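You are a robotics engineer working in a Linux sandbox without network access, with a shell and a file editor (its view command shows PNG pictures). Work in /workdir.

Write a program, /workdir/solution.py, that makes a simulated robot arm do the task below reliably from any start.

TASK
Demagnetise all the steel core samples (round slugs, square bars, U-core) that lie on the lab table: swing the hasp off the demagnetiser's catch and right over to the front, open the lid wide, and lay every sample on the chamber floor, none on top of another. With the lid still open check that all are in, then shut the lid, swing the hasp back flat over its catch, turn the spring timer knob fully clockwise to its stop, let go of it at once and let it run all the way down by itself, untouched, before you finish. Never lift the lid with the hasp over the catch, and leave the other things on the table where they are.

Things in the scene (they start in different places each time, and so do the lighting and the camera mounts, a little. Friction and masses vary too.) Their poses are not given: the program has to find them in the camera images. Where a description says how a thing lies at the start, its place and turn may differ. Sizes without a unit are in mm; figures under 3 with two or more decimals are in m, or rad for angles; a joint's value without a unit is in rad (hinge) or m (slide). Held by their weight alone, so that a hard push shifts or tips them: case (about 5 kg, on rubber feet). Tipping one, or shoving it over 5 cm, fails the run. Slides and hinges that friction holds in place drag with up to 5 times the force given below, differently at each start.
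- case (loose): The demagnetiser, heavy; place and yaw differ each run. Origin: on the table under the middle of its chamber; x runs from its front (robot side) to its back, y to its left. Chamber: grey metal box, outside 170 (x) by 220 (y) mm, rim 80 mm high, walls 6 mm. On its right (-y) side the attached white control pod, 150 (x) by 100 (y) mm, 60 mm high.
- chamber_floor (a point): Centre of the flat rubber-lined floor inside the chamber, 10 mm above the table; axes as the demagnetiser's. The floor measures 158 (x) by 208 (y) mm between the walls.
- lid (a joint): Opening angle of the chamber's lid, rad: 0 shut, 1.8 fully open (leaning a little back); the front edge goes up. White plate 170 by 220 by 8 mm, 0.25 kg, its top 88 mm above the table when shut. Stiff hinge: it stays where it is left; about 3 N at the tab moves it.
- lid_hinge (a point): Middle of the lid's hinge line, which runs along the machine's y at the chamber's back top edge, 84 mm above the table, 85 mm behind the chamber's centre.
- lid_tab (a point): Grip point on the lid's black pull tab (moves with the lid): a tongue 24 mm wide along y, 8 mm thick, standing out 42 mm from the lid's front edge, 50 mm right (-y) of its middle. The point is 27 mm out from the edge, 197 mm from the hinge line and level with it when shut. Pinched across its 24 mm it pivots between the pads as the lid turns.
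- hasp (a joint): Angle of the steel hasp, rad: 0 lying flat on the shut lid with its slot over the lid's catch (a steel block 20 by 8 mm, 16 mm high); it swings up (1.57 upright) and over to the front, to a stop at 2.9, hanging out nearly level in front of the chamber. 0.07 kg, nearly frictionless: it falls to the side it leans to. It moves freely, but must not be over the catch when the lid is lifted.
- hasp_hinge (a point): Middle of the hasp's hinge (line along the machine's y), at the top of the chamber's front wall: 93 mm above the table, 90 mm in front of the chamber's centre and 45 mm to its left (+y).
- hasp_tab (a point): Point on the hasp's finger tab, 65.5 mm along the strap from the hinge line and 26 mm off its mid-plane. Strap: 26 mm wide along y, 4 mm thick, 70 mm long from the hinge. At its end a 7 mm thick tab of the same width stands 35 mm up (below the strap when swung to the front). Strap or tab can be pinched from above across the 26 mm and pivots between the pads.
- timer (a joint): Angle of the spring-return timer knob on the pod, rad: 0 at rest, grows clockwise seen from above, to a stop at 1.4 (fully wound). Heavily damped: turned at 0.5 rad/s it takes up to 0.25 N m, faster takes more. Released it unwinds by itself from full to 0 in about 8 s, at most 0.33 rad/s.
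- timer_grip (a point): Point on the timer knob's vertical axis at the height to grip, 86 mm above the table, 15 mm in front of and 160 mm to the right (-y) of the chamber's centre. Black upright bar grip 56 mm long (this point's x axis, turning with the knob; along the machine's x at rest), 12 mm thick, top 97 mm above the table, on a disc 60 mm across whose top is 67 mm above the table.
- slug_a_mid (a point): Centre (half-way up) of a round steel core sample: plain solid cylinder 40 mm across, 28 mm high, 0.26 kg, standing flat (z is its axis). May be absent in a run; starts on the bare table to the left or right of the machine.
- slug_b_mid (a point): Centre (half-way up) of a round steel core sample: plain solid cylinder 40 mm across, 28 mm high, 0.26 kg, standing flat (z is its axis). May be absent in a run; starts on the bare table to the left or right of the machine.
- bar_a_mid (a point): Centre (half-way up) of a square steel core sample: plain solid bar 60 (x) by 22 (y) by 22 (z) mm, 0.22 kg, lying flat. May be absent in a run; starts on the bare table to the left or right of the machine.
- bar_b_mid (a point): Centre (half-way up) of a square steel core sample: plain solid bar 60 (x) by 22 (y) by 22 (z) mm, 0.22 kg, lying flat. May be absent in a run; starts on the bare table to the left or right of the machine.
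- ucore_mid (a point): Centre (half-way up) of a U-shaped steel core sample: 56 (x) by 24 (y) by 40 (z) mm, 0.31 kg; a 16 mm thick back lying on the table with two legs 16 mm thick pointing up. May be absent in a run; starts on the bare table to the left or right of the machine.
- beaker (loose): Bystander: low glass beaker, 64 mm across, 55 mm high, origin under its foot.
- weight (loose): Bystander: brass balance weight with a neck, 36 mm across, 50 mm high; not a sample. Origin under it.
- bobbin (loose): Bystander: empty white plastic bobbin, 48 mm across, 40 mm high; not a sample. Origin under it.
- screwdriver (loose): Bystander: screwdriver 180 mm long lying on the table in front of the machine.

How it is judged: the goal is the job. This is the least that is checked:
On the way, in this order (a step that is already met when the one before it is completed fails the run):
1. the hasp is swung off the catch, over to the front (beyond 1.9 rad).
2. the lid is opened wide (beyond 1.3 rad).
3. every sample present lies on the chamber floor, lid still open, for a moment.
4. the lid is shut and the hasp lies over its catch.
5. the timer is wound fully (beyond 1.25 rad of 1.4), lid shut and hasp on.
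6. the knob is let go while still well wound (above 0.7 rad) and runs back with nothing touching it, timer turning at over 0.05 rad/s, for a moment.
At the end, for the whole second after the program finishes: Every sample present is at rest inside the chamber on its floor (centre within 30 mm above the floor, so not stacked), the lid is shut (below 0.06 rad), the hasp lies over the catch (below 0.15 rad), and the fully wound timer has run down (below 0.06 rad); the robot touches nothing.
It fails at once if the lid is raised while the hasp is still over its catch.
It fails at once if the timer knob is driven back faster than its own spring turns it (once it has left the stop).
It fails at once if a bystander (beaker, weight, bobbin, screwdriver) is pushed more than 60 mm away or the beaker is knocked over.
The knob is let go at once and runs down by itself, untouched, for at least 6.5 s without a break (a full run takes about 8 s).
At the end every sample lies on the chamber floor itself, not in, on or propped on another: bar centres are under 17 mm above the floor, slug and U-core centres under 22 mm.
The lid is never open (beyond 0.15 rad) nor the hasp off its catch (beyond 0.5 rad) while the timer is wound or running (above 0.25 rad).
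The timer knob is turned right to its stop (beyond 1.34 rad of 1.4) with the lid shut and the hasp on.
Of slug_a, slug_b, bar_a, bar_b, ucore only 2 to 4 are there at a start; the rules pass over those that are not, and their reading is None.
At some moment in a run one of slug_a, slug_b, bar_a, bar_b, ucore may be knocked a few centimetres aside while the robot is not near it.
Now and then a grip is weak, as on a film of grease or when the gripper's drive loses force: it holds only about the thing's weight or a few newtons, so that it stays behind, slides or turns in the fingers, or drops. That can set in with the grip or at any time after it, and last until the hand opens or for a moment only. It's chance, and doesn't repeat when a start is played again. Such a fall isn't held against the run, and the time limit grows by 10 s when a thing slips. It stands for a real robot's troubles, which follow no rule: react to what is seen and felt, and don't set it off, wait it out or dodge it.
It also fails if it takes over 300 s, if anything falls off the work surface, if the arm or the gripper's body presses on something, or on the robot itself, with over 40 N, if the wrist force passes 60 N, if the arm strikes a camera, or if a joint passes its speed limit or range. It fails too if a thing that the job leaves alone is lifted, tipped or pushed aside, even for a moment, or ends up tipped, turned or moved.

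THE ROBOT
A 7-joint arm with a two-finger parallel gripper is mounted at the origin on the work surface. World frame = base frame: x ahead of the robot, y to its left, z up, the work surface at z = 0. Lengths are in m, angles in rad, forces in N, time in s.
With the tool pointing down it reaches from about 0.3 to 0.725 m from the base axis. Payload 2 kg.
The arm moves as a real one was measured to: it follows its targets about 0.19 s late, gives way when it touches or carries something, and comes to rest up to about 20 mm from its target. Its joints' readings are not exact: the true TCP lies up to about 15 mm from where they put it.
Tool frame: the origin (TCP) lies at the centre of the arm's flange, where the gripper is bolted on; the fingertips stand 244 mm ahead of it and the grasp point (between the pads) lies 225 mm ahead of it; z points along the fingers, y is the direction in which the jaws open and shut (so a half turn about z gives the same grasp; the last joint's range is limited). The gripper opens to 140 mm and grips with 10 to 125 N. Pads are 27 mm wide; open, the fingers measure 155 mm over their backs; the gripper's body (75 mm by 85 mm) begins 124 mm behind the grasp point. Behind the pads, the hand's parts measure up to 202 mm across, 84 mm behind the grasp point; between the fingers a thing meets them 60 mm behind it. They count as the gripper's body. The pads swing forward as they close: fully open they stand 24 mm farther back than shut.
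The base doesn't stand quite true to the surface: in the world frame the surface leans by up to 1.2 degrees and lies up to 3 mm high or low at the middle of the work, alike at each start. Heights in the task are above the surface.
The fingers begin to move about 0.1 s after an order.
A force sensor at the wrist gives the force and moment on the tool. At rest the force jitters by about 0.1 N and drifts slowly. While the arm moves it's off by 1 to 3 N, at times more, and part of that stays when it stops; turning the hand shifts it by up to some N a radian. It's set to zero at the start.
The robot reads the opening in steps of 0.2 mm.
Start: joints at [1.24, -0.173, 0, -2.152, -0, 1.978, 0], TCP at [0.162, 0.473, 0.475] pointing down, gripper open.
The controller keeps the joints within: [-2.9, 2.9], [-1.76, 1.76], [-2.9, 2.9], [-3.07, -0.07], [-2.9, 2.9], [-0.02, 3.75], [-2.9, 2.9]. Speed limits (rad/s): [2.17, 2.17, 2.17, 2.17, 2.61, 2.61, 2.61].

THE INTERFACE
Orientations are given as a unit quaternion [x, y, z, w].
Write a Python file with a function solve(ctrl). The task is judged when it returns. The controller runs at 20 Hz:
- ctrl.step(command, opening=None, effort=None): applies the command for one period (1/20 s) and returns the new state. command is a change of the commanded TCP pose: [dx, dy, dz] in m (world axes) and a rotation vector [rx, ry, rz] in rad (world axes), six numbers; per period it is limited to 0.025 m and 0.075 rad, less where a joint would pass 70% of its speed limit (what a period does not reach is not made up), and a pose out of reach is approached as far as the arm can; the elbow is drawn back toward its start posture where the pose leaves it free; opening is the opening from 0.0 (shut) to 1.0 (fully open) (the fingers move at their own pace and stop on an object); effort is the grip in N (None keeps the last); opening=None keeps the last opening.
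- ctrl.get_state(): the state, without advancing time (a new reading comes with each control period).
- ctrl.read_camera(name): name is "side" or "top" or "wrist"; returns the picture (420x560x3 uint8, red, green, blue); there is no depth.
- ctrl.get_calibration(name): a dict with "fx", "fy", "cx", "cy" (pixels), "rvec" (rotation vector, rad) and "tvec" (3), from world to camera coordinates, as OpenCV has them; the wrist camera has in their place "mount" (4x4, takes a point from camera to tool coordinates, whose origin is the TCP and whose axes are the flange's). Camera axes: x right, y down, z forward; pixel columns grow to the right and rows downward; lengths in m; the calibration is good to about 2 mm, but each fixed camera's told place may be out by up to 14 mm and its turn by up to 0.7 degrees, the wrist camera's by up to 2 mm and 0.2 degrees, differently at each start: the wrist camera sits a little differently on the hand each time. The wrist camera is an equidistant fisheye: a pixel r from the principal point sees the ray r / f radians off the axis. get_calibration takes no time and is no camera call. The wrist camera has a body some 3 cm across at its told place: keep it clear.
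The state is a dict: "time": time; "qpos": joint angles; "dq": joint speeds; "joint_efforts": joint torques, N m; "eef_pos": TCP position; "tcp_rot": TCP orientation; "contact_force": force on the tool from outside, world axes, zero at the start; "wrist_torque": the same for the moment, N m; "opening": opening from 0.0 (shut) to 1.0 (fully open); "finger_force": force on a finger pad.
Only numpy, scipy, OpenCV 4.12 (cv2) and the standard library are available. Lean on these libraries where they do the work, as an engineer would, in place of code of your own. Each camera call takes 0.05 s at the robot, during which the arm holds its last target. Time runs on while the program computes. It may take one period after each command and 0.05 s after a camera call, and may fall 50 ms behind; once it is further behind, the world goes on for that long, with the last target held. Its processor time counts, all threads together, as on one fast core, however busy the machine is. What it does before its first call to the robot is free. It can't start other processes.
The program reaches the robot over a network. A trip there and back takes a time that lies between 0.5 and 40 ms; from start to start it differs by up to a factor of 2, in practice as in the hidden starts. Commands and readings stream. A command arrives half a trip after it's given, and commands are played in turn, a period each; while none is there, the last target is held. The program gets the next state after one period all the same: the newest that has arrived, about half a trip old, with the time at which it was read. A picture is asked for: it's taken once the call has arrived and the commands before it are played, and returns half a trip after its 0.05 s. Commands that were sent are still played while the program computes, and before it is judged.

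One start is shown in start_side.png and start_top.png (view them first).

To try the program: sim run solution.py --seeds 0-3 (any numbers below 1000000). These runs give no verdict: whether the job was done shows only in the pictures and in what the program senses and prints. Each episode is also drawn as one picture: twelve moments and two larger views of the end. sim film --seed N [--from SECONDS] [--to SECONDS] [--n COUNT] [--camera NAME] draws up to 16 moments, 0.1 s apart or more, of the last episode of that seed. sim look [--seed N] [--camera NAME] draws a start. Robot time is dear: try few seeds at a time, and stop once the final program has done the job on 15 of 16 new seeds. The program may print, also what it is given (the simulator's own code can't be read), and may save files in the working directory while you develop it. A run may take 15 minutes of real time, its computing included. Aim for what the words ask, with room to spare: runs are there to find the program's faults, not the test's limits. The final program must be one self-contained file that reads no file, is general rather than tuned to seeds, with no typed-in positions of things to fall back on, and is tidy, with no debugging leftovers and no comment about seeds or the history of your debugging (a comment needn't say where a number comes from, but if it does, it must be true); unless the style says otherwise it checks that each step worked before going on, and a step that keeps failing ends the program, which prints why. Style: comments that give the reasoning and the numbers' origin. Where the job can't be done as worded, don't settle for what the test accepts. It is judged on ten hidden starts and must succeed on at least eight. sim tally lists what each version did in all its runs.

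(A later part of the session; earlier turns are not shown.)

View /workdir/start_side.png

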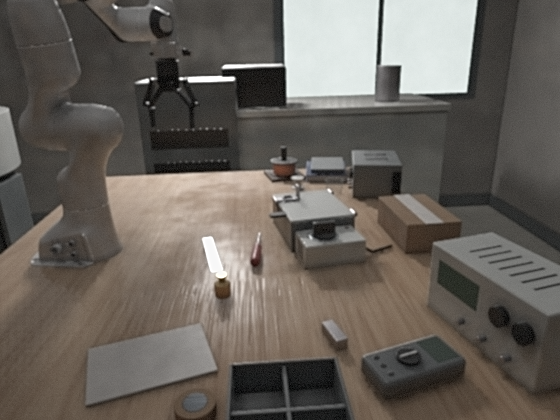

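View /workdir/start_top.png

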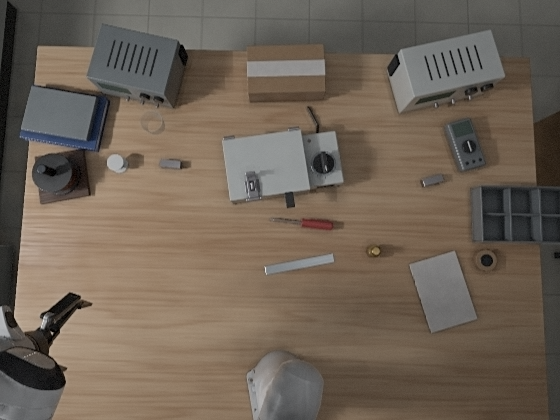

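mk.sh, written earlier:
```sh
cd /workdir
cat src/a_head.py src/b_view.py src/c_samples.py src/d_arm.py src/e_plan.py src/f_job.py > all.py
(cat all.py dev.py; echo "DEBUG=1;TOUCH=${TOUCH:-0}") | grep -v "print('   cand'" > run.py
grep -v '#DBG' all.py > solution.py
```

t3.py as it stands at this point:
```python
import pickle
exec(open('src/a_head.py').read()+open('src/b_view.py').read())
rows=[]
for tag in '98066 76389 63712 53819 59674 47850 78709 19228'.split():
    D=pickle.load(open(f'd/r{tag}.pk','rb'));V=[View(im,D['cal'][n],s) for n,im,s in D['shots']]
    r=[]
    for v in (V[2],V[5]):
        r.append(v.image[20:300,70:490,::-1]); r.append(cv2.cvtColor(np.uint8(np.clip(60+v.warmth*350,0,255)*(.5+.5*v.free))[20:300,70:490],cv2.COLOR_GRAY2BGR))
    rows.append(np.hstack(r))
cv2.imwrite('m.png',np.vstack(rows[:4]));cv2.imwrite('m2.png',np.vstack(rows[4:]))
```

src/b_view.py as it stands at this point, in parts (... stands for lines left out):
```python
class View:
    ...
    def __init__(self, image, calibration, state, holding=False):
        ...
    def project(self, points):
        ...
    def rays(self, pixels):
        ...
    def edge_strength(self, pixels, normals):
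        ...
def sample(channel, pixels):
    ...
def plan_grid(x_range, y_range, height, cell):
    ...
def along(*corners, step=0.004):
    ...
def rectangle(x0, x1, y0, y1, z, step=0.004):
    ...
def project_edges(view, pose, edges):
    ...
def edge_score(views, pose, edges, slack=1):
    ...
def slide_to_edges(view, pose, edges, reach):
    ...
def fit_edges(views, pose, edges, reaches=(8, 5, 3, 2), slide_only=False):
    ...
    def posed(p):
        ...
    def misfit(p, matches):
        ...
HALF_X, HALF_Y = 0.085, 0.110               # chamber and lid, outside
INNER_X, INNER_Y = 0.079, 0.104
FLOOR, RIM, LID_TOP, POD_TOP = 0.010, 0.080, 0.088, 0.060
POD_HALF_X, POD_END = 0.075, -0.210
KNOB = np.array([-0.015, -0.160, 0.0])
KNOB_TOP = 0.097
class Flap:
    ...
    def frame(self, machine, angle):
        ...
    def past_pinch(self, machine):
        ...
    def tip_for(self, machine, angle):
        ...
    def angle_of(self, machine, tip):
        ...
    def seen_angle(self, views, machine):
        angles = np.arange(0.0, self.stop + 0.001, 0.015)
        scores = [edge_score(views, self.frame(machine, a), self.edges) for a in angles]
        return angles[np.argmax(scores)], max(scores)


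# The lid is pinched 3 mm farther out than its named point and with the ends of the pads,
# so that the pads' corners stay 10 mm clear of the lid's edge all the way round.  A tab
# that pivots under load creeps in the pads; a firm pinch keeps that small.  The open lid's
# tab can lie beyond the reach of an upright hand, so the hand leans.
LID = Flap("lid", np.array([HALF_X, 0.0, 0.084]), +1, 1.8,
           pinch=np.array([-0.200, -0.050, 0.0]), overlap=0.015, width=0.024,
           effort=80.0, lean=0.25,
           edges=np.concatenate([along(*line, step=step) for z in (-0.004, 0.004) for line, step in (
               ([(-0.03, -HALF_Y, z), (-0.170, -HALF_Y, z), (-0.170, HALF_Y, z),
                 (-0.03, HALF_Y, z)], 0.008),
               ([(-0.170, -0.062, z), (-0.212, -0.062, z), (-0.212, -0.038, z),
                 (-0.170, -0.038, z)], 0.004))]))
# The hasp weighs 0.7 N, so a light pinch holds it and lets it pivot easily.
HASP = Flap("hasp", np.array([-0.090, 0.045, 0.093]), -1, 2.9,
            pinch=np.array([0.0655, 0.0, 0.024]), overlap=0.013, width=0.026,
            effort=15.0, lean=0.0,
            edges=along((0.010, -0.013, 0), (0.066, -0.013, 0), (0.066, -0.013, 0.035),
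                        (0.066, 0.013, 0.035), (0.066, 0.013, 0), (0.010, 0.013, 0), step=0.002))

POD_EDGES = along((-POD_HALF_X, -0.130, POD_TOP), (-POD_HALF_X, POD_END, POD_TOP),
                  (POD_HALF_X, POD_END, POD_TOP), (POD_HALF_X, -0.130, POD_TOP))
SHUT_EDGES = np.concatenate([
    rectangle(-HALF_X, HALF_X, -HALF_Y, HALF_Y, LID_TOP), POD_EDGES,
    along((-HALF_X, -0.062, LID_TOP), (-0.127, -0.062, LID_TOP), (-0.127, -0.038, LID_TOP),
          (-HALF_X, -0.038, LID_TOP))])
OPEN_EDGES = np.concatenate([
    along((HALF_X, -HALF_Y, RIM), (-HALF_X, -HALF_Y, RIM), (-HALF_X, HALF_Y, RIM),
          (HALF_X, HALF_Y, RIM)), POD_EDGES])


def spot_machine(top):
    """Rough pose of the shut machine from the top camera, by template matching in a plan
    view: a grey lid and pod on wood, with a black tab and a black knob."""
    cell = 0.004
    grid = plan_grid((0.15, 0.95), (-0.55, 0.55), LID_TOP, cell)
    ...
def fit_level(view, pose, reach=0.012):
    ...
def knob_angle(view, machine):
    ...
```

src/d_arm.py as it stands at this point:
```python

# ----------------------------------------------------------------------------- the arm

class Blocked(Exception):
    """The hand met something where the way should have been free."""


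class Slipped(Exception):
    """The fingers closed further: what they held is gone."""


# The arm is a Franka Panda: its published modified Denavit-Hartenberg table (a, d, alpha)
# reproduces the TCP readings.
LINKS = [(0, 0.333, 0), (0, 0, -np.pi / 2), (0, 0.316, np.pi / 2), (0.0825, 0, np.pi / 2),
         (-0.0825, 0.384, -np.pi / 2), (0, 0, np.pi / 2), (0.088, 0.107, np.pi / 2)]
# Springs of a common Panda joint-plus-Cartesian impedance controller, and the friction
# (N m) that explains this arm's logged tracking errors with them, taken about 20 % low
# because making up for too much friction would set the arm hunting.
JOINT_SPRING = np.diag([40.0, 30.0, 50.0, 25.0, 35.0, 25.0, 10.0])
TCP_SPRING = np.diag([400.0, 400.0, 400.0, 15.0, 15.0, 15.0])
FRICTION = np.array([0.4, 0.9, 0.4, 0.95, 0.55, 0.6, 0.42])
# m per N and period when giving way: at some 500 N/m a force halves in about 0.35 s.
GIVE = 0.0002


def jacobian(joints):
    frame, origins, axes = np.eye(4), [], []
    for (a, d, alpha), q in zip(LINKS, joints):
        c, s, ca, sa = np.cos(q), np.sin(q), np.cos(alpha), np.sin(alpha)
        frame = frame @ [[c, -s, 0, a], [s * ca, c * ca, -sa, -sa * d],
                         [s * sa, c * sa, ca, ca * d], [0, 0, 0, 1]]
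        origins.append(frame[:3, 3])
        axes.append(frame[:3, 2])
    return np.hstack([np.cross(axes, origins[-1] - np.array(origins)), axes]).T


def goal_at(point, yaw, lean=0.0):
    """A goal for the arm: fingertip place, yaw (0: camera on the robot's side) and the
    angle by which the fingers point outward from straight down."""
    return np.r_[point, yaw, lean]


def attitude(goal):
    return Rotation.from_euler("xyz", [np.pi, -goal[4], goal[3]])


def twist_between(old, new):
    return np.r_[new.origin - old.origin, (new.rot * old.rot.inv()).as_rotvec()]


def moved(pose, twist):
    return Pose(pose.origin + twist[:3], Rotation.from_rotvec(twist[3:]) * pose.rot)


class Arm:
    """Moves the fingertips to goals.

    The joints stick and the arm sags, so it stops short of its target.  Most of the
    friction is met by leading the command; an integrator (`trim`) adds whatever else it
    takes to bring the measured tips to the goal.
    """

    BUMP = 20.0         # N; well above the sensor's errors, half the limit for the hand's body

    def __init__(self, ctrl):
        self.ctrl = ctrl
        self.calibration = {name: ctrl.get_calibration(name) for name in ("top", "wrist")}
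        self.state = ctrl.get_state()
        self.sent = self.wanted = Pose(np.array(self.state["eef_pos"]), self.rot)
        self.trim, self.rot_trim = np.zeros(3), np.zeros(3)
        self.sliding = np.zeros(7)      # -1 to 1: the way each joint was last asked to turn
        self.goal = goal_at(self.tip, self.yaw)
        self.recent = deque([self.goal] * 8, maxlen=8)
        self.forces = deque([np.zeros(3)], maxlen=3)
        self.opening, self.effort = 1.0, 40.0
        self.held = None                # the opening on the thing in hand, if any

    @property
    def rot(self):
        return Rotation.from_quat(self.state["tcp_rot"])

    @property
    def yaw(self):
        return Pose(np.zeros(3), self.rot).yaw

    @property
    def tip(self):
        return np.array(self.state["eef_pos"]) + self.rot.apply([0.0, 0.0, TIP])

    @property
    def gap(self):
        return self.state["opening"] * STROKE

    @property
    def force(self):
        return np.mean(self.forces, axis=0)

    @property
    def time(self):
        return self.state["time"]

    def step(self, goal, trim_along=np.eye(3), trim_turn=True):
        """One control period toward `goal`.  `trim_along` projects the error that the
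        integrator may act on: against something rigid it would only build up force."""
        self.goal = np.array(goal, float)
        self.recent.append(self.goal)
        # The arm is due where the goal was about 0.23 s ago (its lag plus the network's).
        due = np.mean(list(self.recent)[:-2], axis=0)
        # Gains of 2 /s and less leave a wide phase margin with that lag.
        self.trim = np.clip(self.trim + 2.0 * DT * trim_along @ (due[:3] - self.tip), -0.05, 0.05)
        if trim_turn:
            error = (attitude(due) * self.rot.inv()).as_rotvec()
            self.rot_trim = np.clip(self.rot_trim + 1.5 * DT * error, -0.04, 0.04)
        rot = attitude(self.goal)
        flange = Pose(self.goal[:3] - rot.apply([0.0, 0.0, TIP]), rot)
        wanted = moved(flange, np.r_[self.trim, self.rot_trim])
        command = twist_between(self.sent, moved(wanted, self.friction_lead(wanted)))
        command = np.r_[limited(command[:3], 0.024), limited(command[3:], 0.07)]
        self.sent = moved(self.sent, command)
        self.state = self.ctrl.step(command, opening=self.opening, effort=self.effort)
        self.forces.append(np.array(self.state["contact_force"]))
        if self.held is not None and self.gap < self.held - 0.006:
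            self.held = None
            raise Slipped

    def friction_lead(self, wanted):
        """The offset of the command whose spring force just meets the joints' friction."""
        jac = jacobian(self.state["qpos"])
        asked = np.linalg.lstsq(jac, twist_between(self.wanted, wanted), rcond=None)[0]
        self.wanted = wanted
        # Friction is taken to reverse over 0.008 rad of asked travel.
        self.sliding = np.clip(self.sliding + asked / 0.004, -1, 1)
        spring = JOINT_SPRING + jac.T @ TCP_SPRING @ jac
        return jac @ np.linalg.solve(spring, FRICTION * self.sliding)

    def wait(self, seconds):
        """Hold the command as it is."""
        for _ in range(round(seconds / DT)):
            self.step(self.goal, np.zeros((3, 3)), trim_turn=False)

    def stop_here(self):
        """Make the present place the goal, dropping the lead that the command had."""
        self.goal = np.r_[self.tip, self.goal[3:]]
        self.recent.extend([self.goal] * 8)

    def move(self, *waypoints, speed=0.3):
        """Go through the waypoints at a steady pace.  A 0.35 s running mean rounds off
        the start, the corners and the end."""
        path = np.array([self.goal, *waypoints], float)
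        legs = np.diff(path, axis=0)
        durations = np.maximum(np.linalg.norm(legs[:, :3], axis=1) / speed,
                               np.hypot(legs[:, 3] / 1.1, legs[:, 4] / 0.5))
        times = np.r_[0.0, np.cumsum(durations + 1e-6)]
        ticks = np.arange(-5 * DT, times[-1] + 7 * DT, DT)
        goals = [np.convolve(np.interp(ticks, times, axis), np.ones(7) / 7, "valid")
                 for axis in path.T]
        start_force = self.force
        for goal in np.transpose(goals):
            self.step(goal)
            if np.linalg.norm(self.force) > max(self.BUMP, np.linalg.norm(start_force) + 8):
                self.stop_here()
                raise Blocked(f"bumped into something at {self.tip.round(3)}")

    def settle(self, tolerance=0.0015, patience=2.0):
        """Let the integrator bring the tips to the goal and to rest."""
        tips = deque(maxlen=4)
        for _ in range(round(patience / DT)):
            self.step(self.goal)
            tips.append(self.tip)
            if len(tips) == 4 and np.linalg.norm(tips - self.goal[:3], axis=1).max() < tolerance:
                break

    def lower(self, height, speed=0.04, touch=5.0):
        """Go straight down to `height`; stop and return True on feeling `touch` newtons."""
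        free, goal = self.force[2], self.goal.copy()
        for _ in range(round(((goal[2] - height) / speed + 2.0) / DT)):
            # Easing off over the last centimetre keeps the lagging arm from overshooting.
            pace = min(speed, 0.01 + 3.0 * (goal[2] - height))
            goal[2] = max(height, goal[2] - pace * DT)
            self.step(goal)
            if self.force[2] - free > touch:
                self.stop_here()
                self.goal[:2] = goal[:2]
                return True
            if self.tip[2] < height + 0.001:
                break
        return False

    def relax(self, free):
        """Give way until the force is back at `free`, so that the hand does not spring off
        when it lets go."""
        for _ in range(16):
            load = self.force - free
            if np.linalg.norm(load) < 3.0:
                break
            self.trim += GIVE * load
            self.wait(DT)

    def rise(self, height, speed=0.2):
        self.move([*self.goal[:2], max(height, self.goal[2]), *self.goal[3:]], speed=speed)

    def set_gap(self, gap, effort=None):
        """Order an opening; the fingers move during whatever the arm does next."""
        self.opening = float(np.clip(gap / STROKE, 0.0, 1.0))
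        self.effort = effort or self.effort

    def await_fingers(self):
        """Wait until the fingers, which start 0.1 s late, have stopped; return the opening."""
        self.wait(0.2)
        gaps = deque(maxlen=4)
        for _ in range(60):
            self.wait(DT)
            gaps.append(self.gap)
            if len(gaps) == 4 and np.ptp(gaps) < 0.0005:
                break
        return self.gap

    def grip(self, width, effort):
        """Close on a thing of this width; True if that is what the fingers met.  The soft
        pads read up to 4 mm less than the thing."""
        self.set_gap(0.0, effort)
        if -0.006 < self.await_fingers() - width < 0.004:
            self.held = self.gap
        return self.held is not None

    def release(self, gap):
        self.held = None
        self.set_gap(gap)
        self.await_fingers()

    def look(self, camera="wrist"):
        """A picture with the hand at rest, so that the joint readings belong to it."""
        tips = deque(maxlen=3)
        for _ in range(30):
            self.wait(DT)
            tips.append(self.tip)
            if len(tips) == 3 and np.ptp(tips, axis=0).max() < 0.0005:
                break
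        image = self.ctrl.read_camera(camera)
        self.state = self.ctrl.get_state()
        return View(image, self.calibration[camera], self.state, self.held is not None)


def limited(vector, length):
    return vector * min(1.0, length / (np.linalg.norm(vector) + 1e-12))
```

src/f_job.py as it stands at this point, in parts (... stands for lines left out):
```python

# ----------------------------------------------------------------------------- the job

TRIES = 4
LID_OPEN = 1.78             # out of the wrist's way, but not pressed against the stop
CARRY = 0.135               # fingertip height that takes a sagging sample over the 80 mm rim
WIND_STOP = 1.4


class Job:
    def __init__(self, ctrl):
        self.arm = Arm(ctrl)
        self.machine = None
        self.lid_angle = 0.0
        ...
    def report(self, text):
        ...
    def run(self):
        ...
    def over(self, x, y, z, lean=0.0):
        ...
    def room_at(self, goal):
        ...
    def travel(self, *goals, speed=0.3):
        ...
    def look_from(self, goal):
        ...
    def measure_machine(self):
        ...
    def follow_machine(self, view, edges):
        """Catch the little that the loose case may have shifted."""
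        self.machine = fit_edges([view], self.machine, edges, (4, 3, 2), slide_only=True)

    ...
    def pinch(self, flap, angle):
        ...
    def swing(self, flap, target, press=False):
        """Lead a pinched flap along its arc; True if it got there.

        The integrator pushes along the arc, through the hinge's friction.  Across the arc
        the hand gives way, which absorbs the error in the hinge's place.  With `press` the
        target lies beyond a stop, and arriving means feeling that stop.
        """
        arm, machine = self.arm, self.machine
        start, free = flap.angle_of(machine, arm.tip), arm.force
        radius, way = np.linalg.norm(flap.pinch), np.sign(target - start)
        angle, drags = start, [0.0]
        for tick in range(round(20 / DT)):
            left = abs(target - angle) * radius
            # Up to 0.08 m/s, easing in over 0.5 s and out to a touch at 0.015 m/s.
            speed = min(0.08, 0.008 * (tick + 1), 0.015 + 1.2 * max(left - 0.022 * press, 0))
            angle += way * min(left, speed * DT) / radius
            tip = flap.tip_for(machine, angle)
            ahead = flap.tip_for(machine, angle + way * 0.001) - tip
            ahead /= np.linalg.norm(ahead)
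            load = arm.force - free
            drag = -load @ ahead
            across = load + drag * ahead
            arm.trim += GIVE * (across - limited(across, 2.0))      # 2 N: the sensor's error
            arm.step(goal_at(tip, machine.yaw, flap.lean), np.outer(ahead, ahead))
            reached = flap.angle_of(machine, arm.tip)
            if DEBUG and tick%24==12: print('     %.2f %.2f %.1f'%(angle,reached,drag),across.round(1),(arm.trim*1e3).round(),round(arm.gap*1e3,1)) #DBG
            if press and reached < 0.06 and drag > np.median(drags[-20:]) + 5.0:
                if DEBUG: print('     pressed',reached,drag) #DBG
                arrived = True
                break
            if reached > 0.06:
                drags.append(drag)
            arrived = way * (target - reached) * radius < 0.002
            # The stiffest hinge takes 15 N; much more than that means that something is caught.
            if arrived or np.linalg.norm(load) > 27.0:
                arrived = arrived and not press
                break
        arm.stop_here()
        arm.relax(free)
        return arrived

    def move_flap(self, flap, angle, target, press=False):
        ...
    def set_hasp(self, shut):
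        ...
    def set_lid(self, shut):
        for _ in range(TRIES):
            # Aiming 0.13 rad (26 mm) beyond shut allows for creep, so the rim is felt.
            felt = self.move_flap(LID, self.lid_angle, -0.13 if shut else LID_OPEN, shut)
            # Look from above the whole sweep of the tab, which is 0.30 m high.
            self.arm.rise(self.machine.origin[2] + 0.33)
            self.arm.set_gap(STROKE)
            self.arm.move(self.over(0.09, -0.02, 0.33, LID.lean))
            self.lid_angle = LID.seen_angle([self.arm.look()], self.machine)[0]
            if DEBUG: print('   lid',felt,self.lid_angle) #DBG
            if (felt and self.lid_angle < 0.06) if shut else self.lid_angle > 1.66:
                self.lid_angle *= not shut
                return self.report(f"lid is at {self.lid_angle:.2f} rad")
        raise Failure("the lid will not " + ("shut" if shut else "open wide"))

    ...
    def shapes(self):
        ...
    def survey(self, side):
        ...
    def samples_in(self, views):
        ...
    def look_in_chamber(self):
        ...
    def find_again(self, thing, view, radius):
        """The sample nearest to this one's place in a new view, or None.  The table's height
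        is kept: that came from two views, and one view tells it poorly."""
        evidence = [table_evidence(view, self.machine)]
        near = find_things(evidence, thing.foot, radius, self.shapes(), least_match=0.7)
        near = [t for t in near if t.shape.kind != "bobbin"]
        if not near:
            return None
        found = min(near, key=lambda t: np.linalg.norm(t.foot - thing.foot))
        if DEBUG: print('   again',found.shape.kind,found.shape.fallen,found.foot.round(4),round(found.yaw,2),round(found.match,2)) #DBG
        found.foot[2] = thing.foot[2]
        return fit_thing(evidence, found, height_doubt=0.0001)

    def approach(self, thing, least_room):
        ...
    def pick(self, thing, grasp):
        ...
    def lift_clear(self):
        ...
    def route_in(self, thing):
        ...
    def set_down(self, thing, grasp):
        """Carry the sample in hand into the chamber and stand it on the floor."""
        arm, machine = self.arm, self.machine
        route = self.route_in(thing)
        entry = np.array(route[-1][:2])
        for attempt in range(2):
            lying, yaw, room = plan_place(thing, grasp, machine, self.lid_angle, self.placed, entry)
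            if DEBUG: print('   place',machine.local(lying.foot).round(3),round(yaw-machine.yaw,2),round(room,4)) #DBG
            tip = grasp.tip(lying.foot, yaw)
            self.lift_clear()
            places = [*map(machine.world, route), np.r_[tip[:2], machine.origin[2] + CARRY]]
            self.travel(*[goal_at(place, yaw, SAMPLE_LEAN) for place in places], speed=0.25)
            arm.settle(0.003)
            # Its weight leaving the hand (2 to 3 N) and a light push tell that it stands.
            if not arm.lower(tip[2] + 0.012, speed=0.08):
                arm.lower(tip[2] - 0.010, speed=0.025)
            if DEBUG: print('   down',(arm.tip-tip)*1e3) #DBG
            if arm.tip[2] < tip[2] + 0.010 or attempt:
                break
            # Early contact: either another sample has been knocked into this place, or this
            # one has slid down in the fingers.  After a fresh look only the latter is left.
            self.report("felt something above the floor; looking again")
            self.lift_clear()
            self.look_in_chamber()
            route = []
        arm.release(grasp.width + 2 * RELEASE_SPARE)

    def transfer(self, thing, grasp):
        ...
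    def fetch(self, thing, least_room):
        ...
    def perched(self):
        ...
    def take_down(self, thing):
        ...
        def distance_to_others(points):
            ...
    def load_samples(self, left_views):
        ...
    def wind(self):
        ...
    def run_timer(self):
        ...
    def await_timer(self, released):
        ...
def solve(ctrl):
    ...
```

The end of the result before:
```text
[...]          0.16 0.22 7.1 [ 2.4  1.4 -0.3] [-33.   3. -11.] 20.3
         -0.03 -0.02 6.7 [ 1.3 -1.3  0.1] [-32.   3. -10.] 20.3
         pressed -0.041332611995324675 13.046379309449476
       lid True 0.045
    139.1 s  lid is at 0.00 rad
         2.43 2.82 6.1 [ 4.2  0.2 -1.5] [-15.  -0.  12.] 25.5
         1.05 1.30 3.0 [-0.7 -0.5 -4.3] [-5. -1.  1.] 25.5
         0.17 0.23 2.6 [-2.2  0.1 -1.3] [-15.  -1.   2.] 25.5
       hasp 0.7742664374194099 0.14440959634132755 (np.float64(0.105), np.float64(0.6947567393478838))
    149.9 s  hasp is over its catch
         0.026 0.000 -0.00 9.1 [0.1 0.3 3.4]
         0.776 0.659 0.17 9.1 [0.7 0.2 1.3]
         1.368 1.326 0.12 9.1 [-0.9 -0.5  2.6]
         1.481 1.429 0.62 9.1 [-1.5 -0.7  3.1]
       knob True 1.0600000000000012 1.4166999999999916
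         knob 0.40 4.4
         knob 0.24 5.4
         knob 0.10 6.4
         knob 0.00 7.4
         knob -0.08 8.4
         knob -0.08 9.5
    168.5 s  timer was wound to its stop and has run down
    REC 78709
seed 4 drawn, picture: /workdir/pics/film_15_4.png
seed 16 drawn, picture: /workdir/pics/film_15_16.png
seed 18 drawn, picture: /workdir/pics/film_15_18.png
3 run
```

```bash
cd /workdir; cat > t8.py <<'E'
import pickle,time,sys
DEBUG=0
exec(open('all.py').read())
np.set_printoptions(precision=4,suppress=True,linewidth=200)
D=pickle.load(open(f'd/r98066.pk','rb'));V=[View(im,D['cal'][n],s) for n,im,s in D['shots']]
m=spot_machine(V[0]);m=fit_level(V[3],m,.04);a=fit_edges(V[3:4],m,SHUT_EDGES);m=fit_edges(V[3:5],a,SHUT_EDGES);print(m.origin,m.rot.as_rotvec())
out=[]
for i in (7,12,15,18,21,26,27,28):
    v=V[i];E=OPEN_EDGES if i<27 else SHUT_EDGES
    p=fit_edges([v],m,E,(4,3,2),True);print(i,p.origin-m.origin,p.yaw-m.yaw)
    if i>26: q=fit_edges([v],m,E,(6,4,3,2));print(q.origin-m.origin,q.rot.as_rotvec(),LID.seen_angle([v],p),LID.seen_angle([v],m))
    im=cv2.resize(v.image[...,::-1],None,fx=2.5,fy=2.5,interpolation=cv2.INTER_CUBIC)
    for u in v.project(p.world(E[:,0])): cv2.circle(im,tuple(np.int32((u+.5)*2.5)),1,(0,255,0),-1)
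    out.append(im[(0 if i>26 else 160):][:480,240:1060])
cv2.imwrite('m.png',np.vstack([np.hstack([out[0],out[2]]),np.hstack([out[3],out[6]])]))
E
python3 t8.py
```

View /workdir/m.png

```text
[0.5844 0.1312 0.0059] [-0.0029 -0.0157 -0.168 ]
7 [ 0.0001 -0.0008  0.    ] 9.275685320542237e-05
12 [ 0.0003 -0.0011  0.    ] -0.0006411417674462294
15 [ 0.0001 -0.001   0.    ] 0.0013973665056791207
18 [ 0.0001 -0.0009  0.    ] -5.960718342104543e-05
21 [ 0.     -0.0008  0.    ] 0.0006872685496852049
26 [ 0.0003 -0.0012  0.    ] 0.0017774758240966526
27 [ 0.0023 -0.0004  0.    ] -0.0006263755468824128
[0.0017 0.0003 0.0017] [ 0.0088 -0.0067 -0.1687] (np.float64(0.06), np.float64(0.8831292857294497)) (np.float64(0.015), np.float64(0.8495706154482208))
28 [ 0.0025 -0.0004  0.    ] -0.0014263371325467233
[ 0.0024 -0.0002 -0.0003] [ 0.0018 -0.0133 -0.1693] (np.float64(0.045), np.float64(0.8868140068607054)) (np.float64(0.0), np.float64(0.8503372081811877))
```

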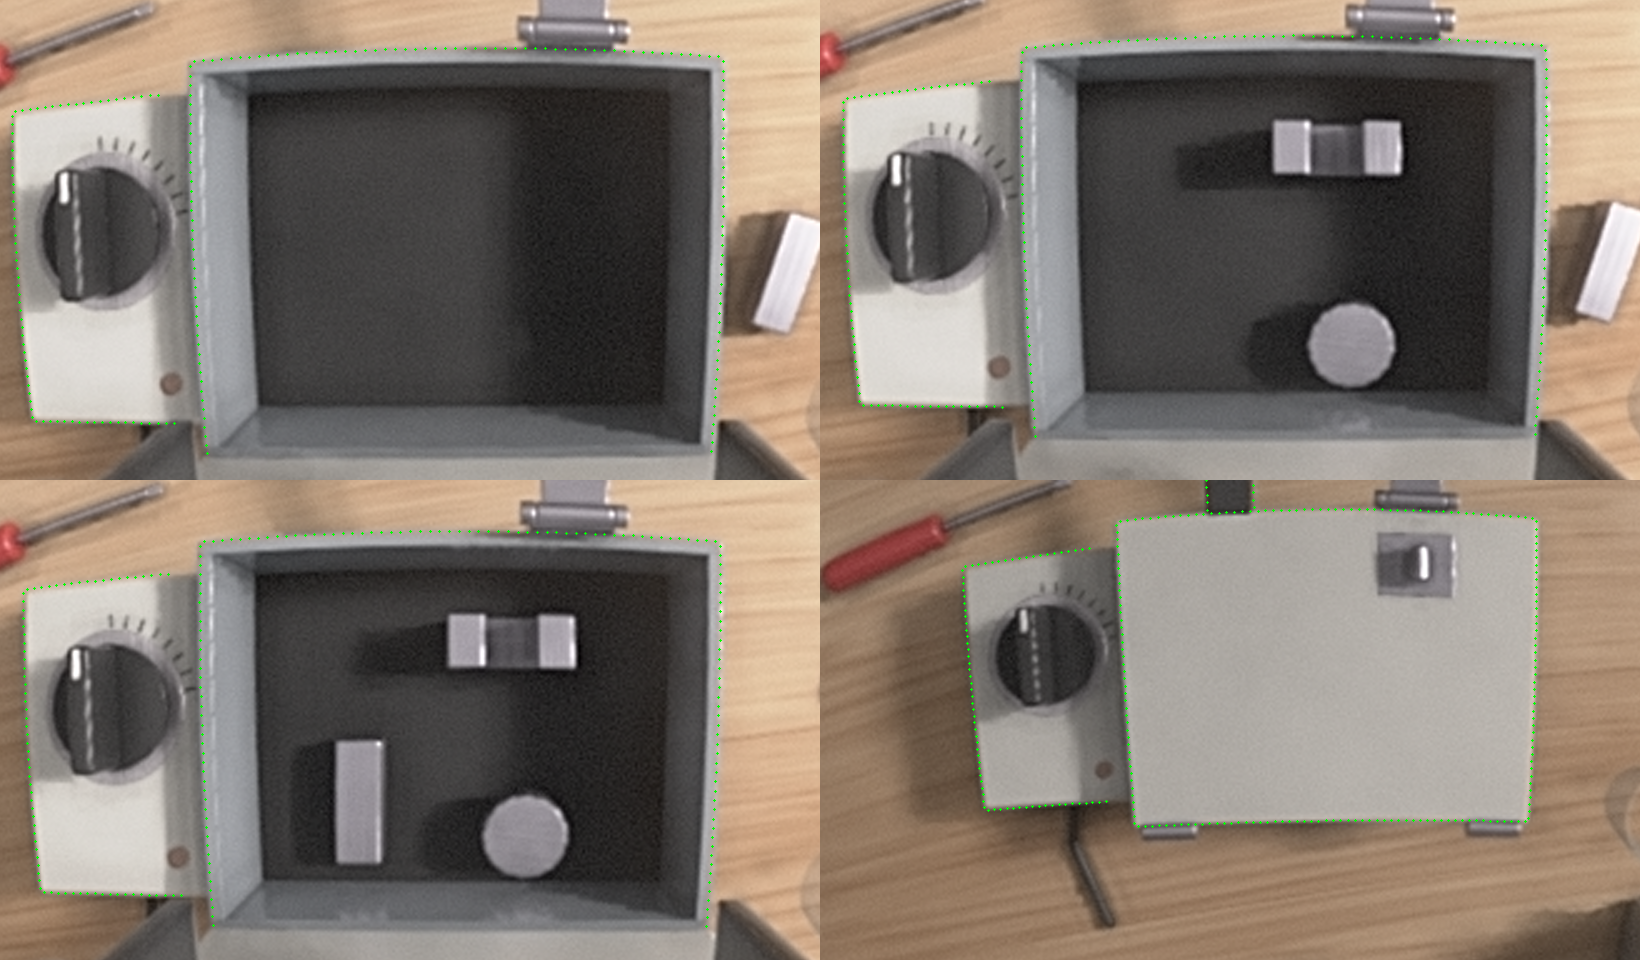

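```bash
cd /workdir; python3 - <<'E'
def sub(s,a,b):
    assert a in s,a
    return s.replace(a,b)
s=open('src/b_view.py').read()
s=sub(s,'''OPEN_EDGES = np.concatenate([
    along((HALF_X, -HALF_Y, RIM), (-HALF_X, -HALF_Y, RIM), (-HALF_X, HALF_Y, RIM),
          (HALF_X, HALF_Y, RIM)), POD_EDGES])
''','''# Both edges of the rim, so that one is not mistaken for the other.
OPEN_EDGES = np.concatenate([POD_EDGES] + [
    along((x, -y, RIM), (-x, -y, RIM), (-x, y, RIM), (x, y, RIM))
    for x, y in ((HALF_X, HALF_Y), (INNER_X, INNER_Y))])
''')
open('src/b_view.py','w').write(s)
s=open('src/d_arm.py').read()
s=sub(s,"-0.006 < self.await_fingers() - width < 0.004","-0.009 < self.await_fingers() - width < 0.006")
s=sub(s,'''The soft
        pads read up to 4 mm less than the thing."""''','''The soft
        pads read up to 4 mm less than the thing, and a bar and a U-core differ by 4 mm."""''')
open('src/d_arm.py','w').write(s)
s=open('src/f_job.py').read()
s=sub(s,'''        self.machine = fit_edges([view], self.machine, edges, (4, 3, 2), slide_only=True)
''','''        shifted = fit_edges([view], self.machine, edges, (4, 3, 2), slide_only=True)
        if DEBUG and np.linalg.norm(shifted.origin-self.machine.origin)>.002: print('   SHIFT',shifted.origin-self.machine.origin) #DBG
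        self.machine = max(self.machine, shifted, key=lambda pose: edge_score([view], pose, edges, 0))
''')
s=sub(s,"angle, drags = start, [0.0]","angle, drags = start, deque([STIFFEST_HINGE], maxlen=20)")
s=sub(s,'''            if press and reached < 0.06 and drag > np.median(drags[-20:]) + 5.0:''','''            if reached > 0.15:
                drags.append(drag)
            elif press and drag > np.median(drags) + 5.0:''')
s=sub(s,'''            if reached > 0.06:
                drags.append(drag)
''','')
s=sub(s,'''            # The stiffest hinge takes 15 N; much more than that means that something is caught.
            if arrived or np.linalg.norm(load) > 27.0:''','''            if arrived or np.linalg.norm(load) > STIFFEST_HINGE + 12.0:     # something is caught''')
s=sub(s,"WIND_STOP = 1.4\n","STIFFEST_HINGE = 15.0       # N at the lid's tab: five times the nominal 3 N\nWIND_STOP = 1.4\n")
s=sub(s,'''            if (felt and self.lid_angle < 0.06) if shut else self.lid_angle > 1.66:
                self.lid_angle *= not shut
''','''            if self.lid_angle < 0.13:       # from above, this little cannot be told from shut
                self.lid_angle = 0.0
            if (felt and self.lid_angle == 0) if shut else self.lid_angle > 1.64:
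''')
s=sub(s,'''or None.  The table's height
        is kept: that came from two views, and one view tells it poorly."""''','''or None.  One view tells
        the table's height only from the sample's size, so it may correct that by 2 mm at most."""''')
s=sub(s,"found.foot[2] = thing.foot[2]\n","found.foot[2] = thing.foot[2] + np.clip((found.foot[2] - thing.foot[2]) / 2, -0.002, 0.002)\n")
s=sub(s,'''            if arm.tip[2] < tip[2] + 0.010 or''','''            if DEBUG: v=arm.look();q=fit_edges([v],machine,OPEN_EDGES,(8,6,4,3));print('   low fit',(q.local(arm.tip)-machine.local(arm.tip))*1e3,q.rot.as_rotvec()) #DBG
            if arm.tip[2] < tip[2] + 0.010 or''')
open('src/f_job.py','w').write(s)
E
bash mk.sh;  sim run run.py --seeds 4,9,11,21 > o.txt; grep -v "^       *[-0-9]\|   knob " o.txt
```

```text
seed 4: ran (164.53 s, 4.29 s of it while the program computed)
  peaks (forces smoothed over 0.04 s; joint_speed as a share of its limit): {'wrist_N': 14.94, 'joint_speed': 0.69}
  printed:
       hasp 0.0744478355333643 0.6507309848822437 (np.float64(2.6399999999999997), np.float64(0.6817042526689548))
     18.4 s  hasp is off, at the front
       lid True 1.71
     29.4 s  lid is at 1.71 rad
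       chamber []
       table [('slug', False, array([ 0.484, -0.442,  0.004]), 0.94), ('U-core', False, array([ 0.454, -0.275, -0.001]), 0.92)]
       table [('bar', False, array([0.62 , 0.293, 0.009]), 0.96), ('bar', False, array([0.576, 0.371, 0.008]), 0.97), ('bobbin', False, array([0.595, 0.457, 0.011]), 0.97)]
       again slug False [ 0.4848 -0.4399  0.0075] -0.01 0.99
        grasp [-0.2618  0.      0.04    0.06    0.07  ]
       again slug False [ 0.4834 -0.4386  0.0107] 2.02 0.98
       place [0.048 0.036 0.01 ] 0.0 0.0111
       down [ 0.6007 -0.8839  4.9204]
       low fit [ 3.7169 -1.2366  2.498 ] [-0.0128 -0.0156 -0.1619]
     52.1 s  set down a slug
       chamber [('slug', False, array([0.051, 0.032, 0.015]), 0.97)]
       again U-core False [ 0.4549 -0.2739  0.0034] 2.3 0.98
        grasp [0.7329 0.     0.056  0.076  0.0366]
       again U-core False [ 0.4549 -0.2744  0.0039] 2.31 0.94
       place [-0.044  0.028  0.01 ] 0.0 0.0117
       down [ 0.4054 -0.1682  2.273 ]
       low fit [-1.9753 -0.4145  3.4624] [-0.0288  0.0017 -0.2146]
     71.3 s  set down a U-core
       chamber [('slug', False, array([0.051, 0.032, 0.016]), 0.97), ('U-core', False, array([-0.039,  0.023,  0.018]), 0.7)]
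       again bar False [0.6201 0.2938 0.0091] 2.65 0.98
        grasp [-0.4927  0.      0.022   0.034   0.0076]
       again bar False [0.6195 0.2968 0.0111] 2.65 0.99
       place [ 0.036 -0.044  0.01 ] 0.0 0.0122
       down [0.0519 0.4394 1.5029]
       low fit [ 2.0583 -2.4632  2.0595] [ 0.0002 -0.0196 -0.1599]
     87.3 s  set down a bar
       chamber [('bar', False, array([ 0.034, -0.047,  0.015]), 0.96), ('slug', False, array([0.051, 0.032, 0.017]), 0.97), ('U-core', False, array([-0.04 ,  0.023,  0.018]), 0.74)]
       again bar False [0.5755 0.3725 0.0105] 2.52 0.98
        grasp [-0.6188  0.      0.022   0.042   0.0235]
       again bar False [0.5746 0.3759 0.0123] 2.53 0.98
       place [-0.036 -0.04   0.01 ] 0.0 0.01
       down [0.2211 0.3508 2.0051]
       low fit [ 1.3482 -2.6065  1.7285] [ 0.0028 -0.0069 -0.1661]
    104.1 s  set down a bar
       chamber [('bar', False, array([-0.037, -0.043,  0.016]), 0.93), ('bar', False, array([ 0.034, -0.047,  0.016]), 0.95), ('slug', False, array([0.05 , 0.032, 0.017]), 0.97), ('U-core', False, array([-0.039,  0.023,  0.019]), 0.75)]
       table [('bobbin', False, array([0.596, 0.457, 0.012]), 0.97)]
       table []
       chamber [('bar', False, array([-0.037, -0.043,  0.016]), 0.94), ('bar', False, array([ 0.034, -0.047,  0.015]), 0.95), ('slug', False, array([0.05 , 0.032, 0.017]), 0.97), ('U-core', False, array([-0.039,  0.023,  0.019]), 0.75)]
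    119.3 s  the table is clear and all 4 samples are in
         pressed -0.04215111753262091 9.797680901406434
       lid True 0.045
    133.4 s  lid is at 0.00 rad
       hasp 0.6981693008570995 0.12717921988477984 (np.float64(0.0), np.float64(0.6587265903509937))
    144.7 s  hasp is over its catch
    163.2 s  timer was wound to its stop and has run down
    REC 98066
seed 9: ran (125.67 s, 2.32 s of it while the program computed)
  peaks (forces smoothed over 0.04 s; joint_speed as a share of its limit): {'wrist_N': 17.0, 'joint_speed': 0.66}
  printed:
       hasp 0.0835851928562794 0.628983655022186 (np.float64(2.625), np.float64(0.6728770431962986))
     17.1 s  hasp is off, at the front
       lid True 1.71
     29.0 s  lid is at 1.71 rad
       chamber []
       table [('slug', False, array([ 0.453, -0.4  ,  0.005]), 0.94)]
       table [('U-core', False, array([0.549, 0.471, 0.01 ]), 0.91), ('bobbin', False, array([0.629, 0.445, 0.012]), 0.94)]
       again slug False [ 0.4538 -0.3992  0.0093] 0.01 0.99
        grasp [0.     0.     0.04   0.06   0.0888]
       again slug False [ 0.4526 -0.3983  0.0108] 0.01 0.99
       place [0.048 0.036 0.01 ] 0.0 0.0113
       down [ 0.5387 -0.6746  4.6723]
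       low fit [ 1.1829 -1.4428  2.7548] [-0.0196 -0.0179  0.0881]
     49.5 s  set down a slug
       chamber [('slug', False, array([0.05 , 0.031, 0.016]), 0.94)]
       again U-core False [0.4962 0.5171 0.0129] 0.18 0.97
        grasp [-1.3872  0.      0.056   0.076   0.0399]
       again U-core False [0.4962 0.5204 0.0152] 0.18 0.93
       place [-0.044 -0.028  0.01 ] 0.0 0.0117
       down [0.479  0.6279 1.6078]
       low fit [ 0.3547 -4.6295 -1.5838] [ 0.0094 -0.0004  0.0872]
     67.8 s  set down a U-core
       chamber [('slug', False, array([0.05 , 0.031, 0.017]), 0.94), ('U-core', False, array([-0.045, -0.03 ,  0.017]), 0.77)]
       table [('bobbin', False, array([0.63 , 0.445, 0.013]), 0.91)]
       table []
       chamber [('slug', False, array([0.05 , 0.031, 0.015]), 0.94), ('U-core', False, array([-0.045, -0.03 ,  0.018]), 0.76)]
     81.9 s  the table is clear and all 2 samples are in
         pressed -0.04682312201735639 12.255833456281334
       lid True 0.045
     95.7 s  lid is at 0.00 rad
       hasp 0.6106151099343902 0.10630057621928095 (np.float64(0.015), np.float64(0.5726047626976828))
    105.8 s  hasp is over its catch
    124.4 s  timer was wound to its stop and has run down
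    REC 63712
seed 11: ran (166.57 s, 3.96 s of it while the program computed)
  peaks (forces smoothed over 0.04 s; joint_speed as a share of its limit): {'wrist_N': 18.24, 'joint_speed': 0.7}
  printed:
       hasp 0.07757088744524614 0.6309000404135695 (np.float64(2.625), np.float64(0.6946500018962378))
     18.6 s  hasp is off, at the front
       lid True 1.71
     30.4 s  lid is at 1.71 rad
       chamber []
       table [('U-core', False, array([ 0.459, -0.391,  0.004]), 0.94), ('slug', False, array([ 0.474, -0.464,  0.004]), 0.94)]
       table [('slug', False, array([0.61 , 0.332, 0.01 ]), 0.96), ('bar', False, array([0.454, 0.294, 0.006]), 0.95), ('bobbin', False, array([0.578, 0.457, 0.01 ]), 0.96)]
       again U-core False [ 0.4601 -0.3897  0.0081] 0.78 0.98
        grasp [-0.7872  0.      0.056   0.076   0.0236]
       again U-core False [ 0.4615 -0.3888  0.0076] 0.79 0.93
       place [0.048 0.028 0.01 ] 0.0 0.011
       down [ 0.2373 -0.4024  2.564 ]
       low fit [ 1.6241 -1.0688  2.0423] [-0.0171 -0.0198 -0.1813]
     51.4 s  set down a U-core
       chamber [('U-core', False, array([0.048, 0.024, 0.017]), 0.83)]
       again slug False [ 0.4757 -0.4625  0.0071] -0.03 0.99
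        grasp [-0.2618  0.      0.04    0.06    0.0501]
       again slug False [ 0.4751 -0.4615  0.0096] 0.01 0.98
       place [-0.044  0.036  0.01 ] 0.0 0.0115
       down [ 0.4441 -0.0051  3.655 ]
       low fit [-1.2338 -0.0345  4.2348] [-0.045  -0.0029 -0.2048]
     69.9 s  set down a slug
       chamber [('slug', False, array([-0.041,  0.032,  0.017]), 0.98), ('U-core', False, array([0.048, 0.024, 0.018]), 0.82)]
       again slug False [0.6092 0.3333 0.0129] 1.35 0.99
        grasp [-0.2618  0.      0.04    0.06    0.0383]
       again slug False [0.6074 0.3356 0.0156] -0.04 0.99
       place [-0.044 -0.036  0.01 ] 0.0 0.0115
       down [0.7032 0.1989 4.149 ]
       low fit [ 0.8521 -3.7005 -1.8013] [ 0.0092 -0.0035 -0.1821]
     88.4 s  set down a slug
       chamber [('slug', False, array([-0.041,  0.032,  0.017]), 0.98), ('slug', False, array([-0.044, -0.038,  0.018]), 0.96), ('U-core', False, array([0.047, 0.024, 0.017]), 0.83)]
       again bar False [0.5051 0.3071 0.01  ] 2.01 0.96
        grasp [-1.1281  0.      0.022   0.042   0.0912]
       again bar False [0.5052 0.3087 0.0119] 2.01 0.97
       place [ 0.036 -0.044  0.01 ] 0.0 0.0122
       down [0.1982 0.2475 1.2205]
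       low fit [ 0.8637 -2.8169  1.7715] [-0.0068 -0.0157 -0.1826]
    106.5 s  set down a bar
       chamber [('slug', False, array([-0.041,  0.032,  0.018]), 0.98), ('slug', False, array([-0.044, -0.037,  0.018]), 0.95), ('bar', False, array([ 0.033, -0.046,  0.018]), 0.92), ('U-core', False, array([0.047, 0.024, 0.018]), 0.83)]
       table [('bobbin', False, array([0.579, 0.456, 0.01 ]), 0.96)]
       table []
       chamber [('slug', False, array([-0.041,  0.032,  0.018]), 0.98), ('slug', False, array([-0.044, -0.037,  0.018]), 0.95), ('bar', False, array([ 0.033, -0.046,  0.018]), 0.92), ('U-core', False, array([0.047, 0.024, 0.018]), 0.83)]
    121.3 s  the table is clear and all 4 samples are in
         pressed -0.04136179067673529 11.542392948501819
       lid True 0.045
    135.0 s  lid is at 0.00 rad
       hasp 0.7341189338165579 0.15553489240627844 (np.float64(0.0), np.float64(0.6632308959960938))
    146.4 s  hasp is over its catch
    165.2 s  timer was wound to its stop and has run down
    REC 53819
seed 21: ran (128.88 s, 2.7 s of it while the program computed)
  peaks (forces smoothed over 0.04 s; joint_speed as a share of its limit): {'wrist_N': 16.67, 'joint_speed': 0.68}
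  printed:
       hasp 0.139314105209795 0.6270194933252428 (np.float64(2.625), np.float64(0.6557558670784663))
     18.5 s  hasp is off, at the front
       lid True 1.6949999999999998
     30.2 s  lid is at 1.69 rad
       chamber []
       table []
       table [('slug', False, array([0.559, 0.364, 0.011]), 0.97), ('bar', False, array([0.61 , 0.286, 0.009]), 0.95), ('bobbin', False, array([0.581, 0.449, 0.013]), 0.96)]
       again slug False [0.5597 0.3651 0.0137] -0.56 0.99
        grasp [-1.0472  0.      0.04    0.06    0.0206]
       again slug False [0.5599 0.3689 0.0159] -1.15 0.99
       place [ 0.044 -0.036  0.01 ] 0.0 0.0114
       down [0.0181 0.5199 2.7698]
       low fit [ 2.5024 -2.463   2.8406] [-0.002  -0.02   -0.1583]
     53.1 s  set down a slug
       chamber [('slug', False, array([ 0.057, -0.045,  0.014]), 0.97)]
       again bar False [0.6104 0.2871 0.0108] -0.01 0.97
        grasp [-1.5848  0.      0.06    0.08    0.0362]
       again bar False [0.6128 0.2909 0.0135] -0.01 0.96
       place [-0.044 -0.024  0.01 ] 0.0 0.0135
       down [ 0.2653 -0.1067  2.5758]
       low fit [ 2.1499 -2.0269  1.8004] [ 0.0055 -0.0001 -0.1646]
     71.0 s  set down a bar
       chamber [('bar', False, array([-0.043, -0.028,  0.013]), 0.98), ('slug', False, array([ 0.057, -0.045,  0.014]), 0.97)]
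       table [('bobbin', False, array([0.582, 0.448, 0.013]), 0.96)]
       table []
       chamber [('bar', False, array([-0.043, -0.028,  0.013]), 0.98), ('slug', False, array([ 0.057, -0.045,  0.013]), 0.97)]
     85.7 s  the table is clear and all 2 samples are in
         pressed -0.03716879170263565 12.848337325222579
       lid True 0.045
     99.6 s  lid is at 0.00 rad
       hasp 0.7399460135154354 0.09551489005968408 (np.float64(0.0), np.float64(0.7018354101088441))
    110.0 s  hasp is over its catch
    127.5 s  timer was wound to its stop and has run down
    REC 19228
seed 4 drawn, picture: /workdir/pics/film_19_4.png
seed 9 drawn, picture: /workdir/pics/film_19_9.png
seed 11 drawn, picture: /workdir/pics/film_19_11.png
seed 21 drawn, picture: /workdir/pics/film_19_21.png
4 run
```

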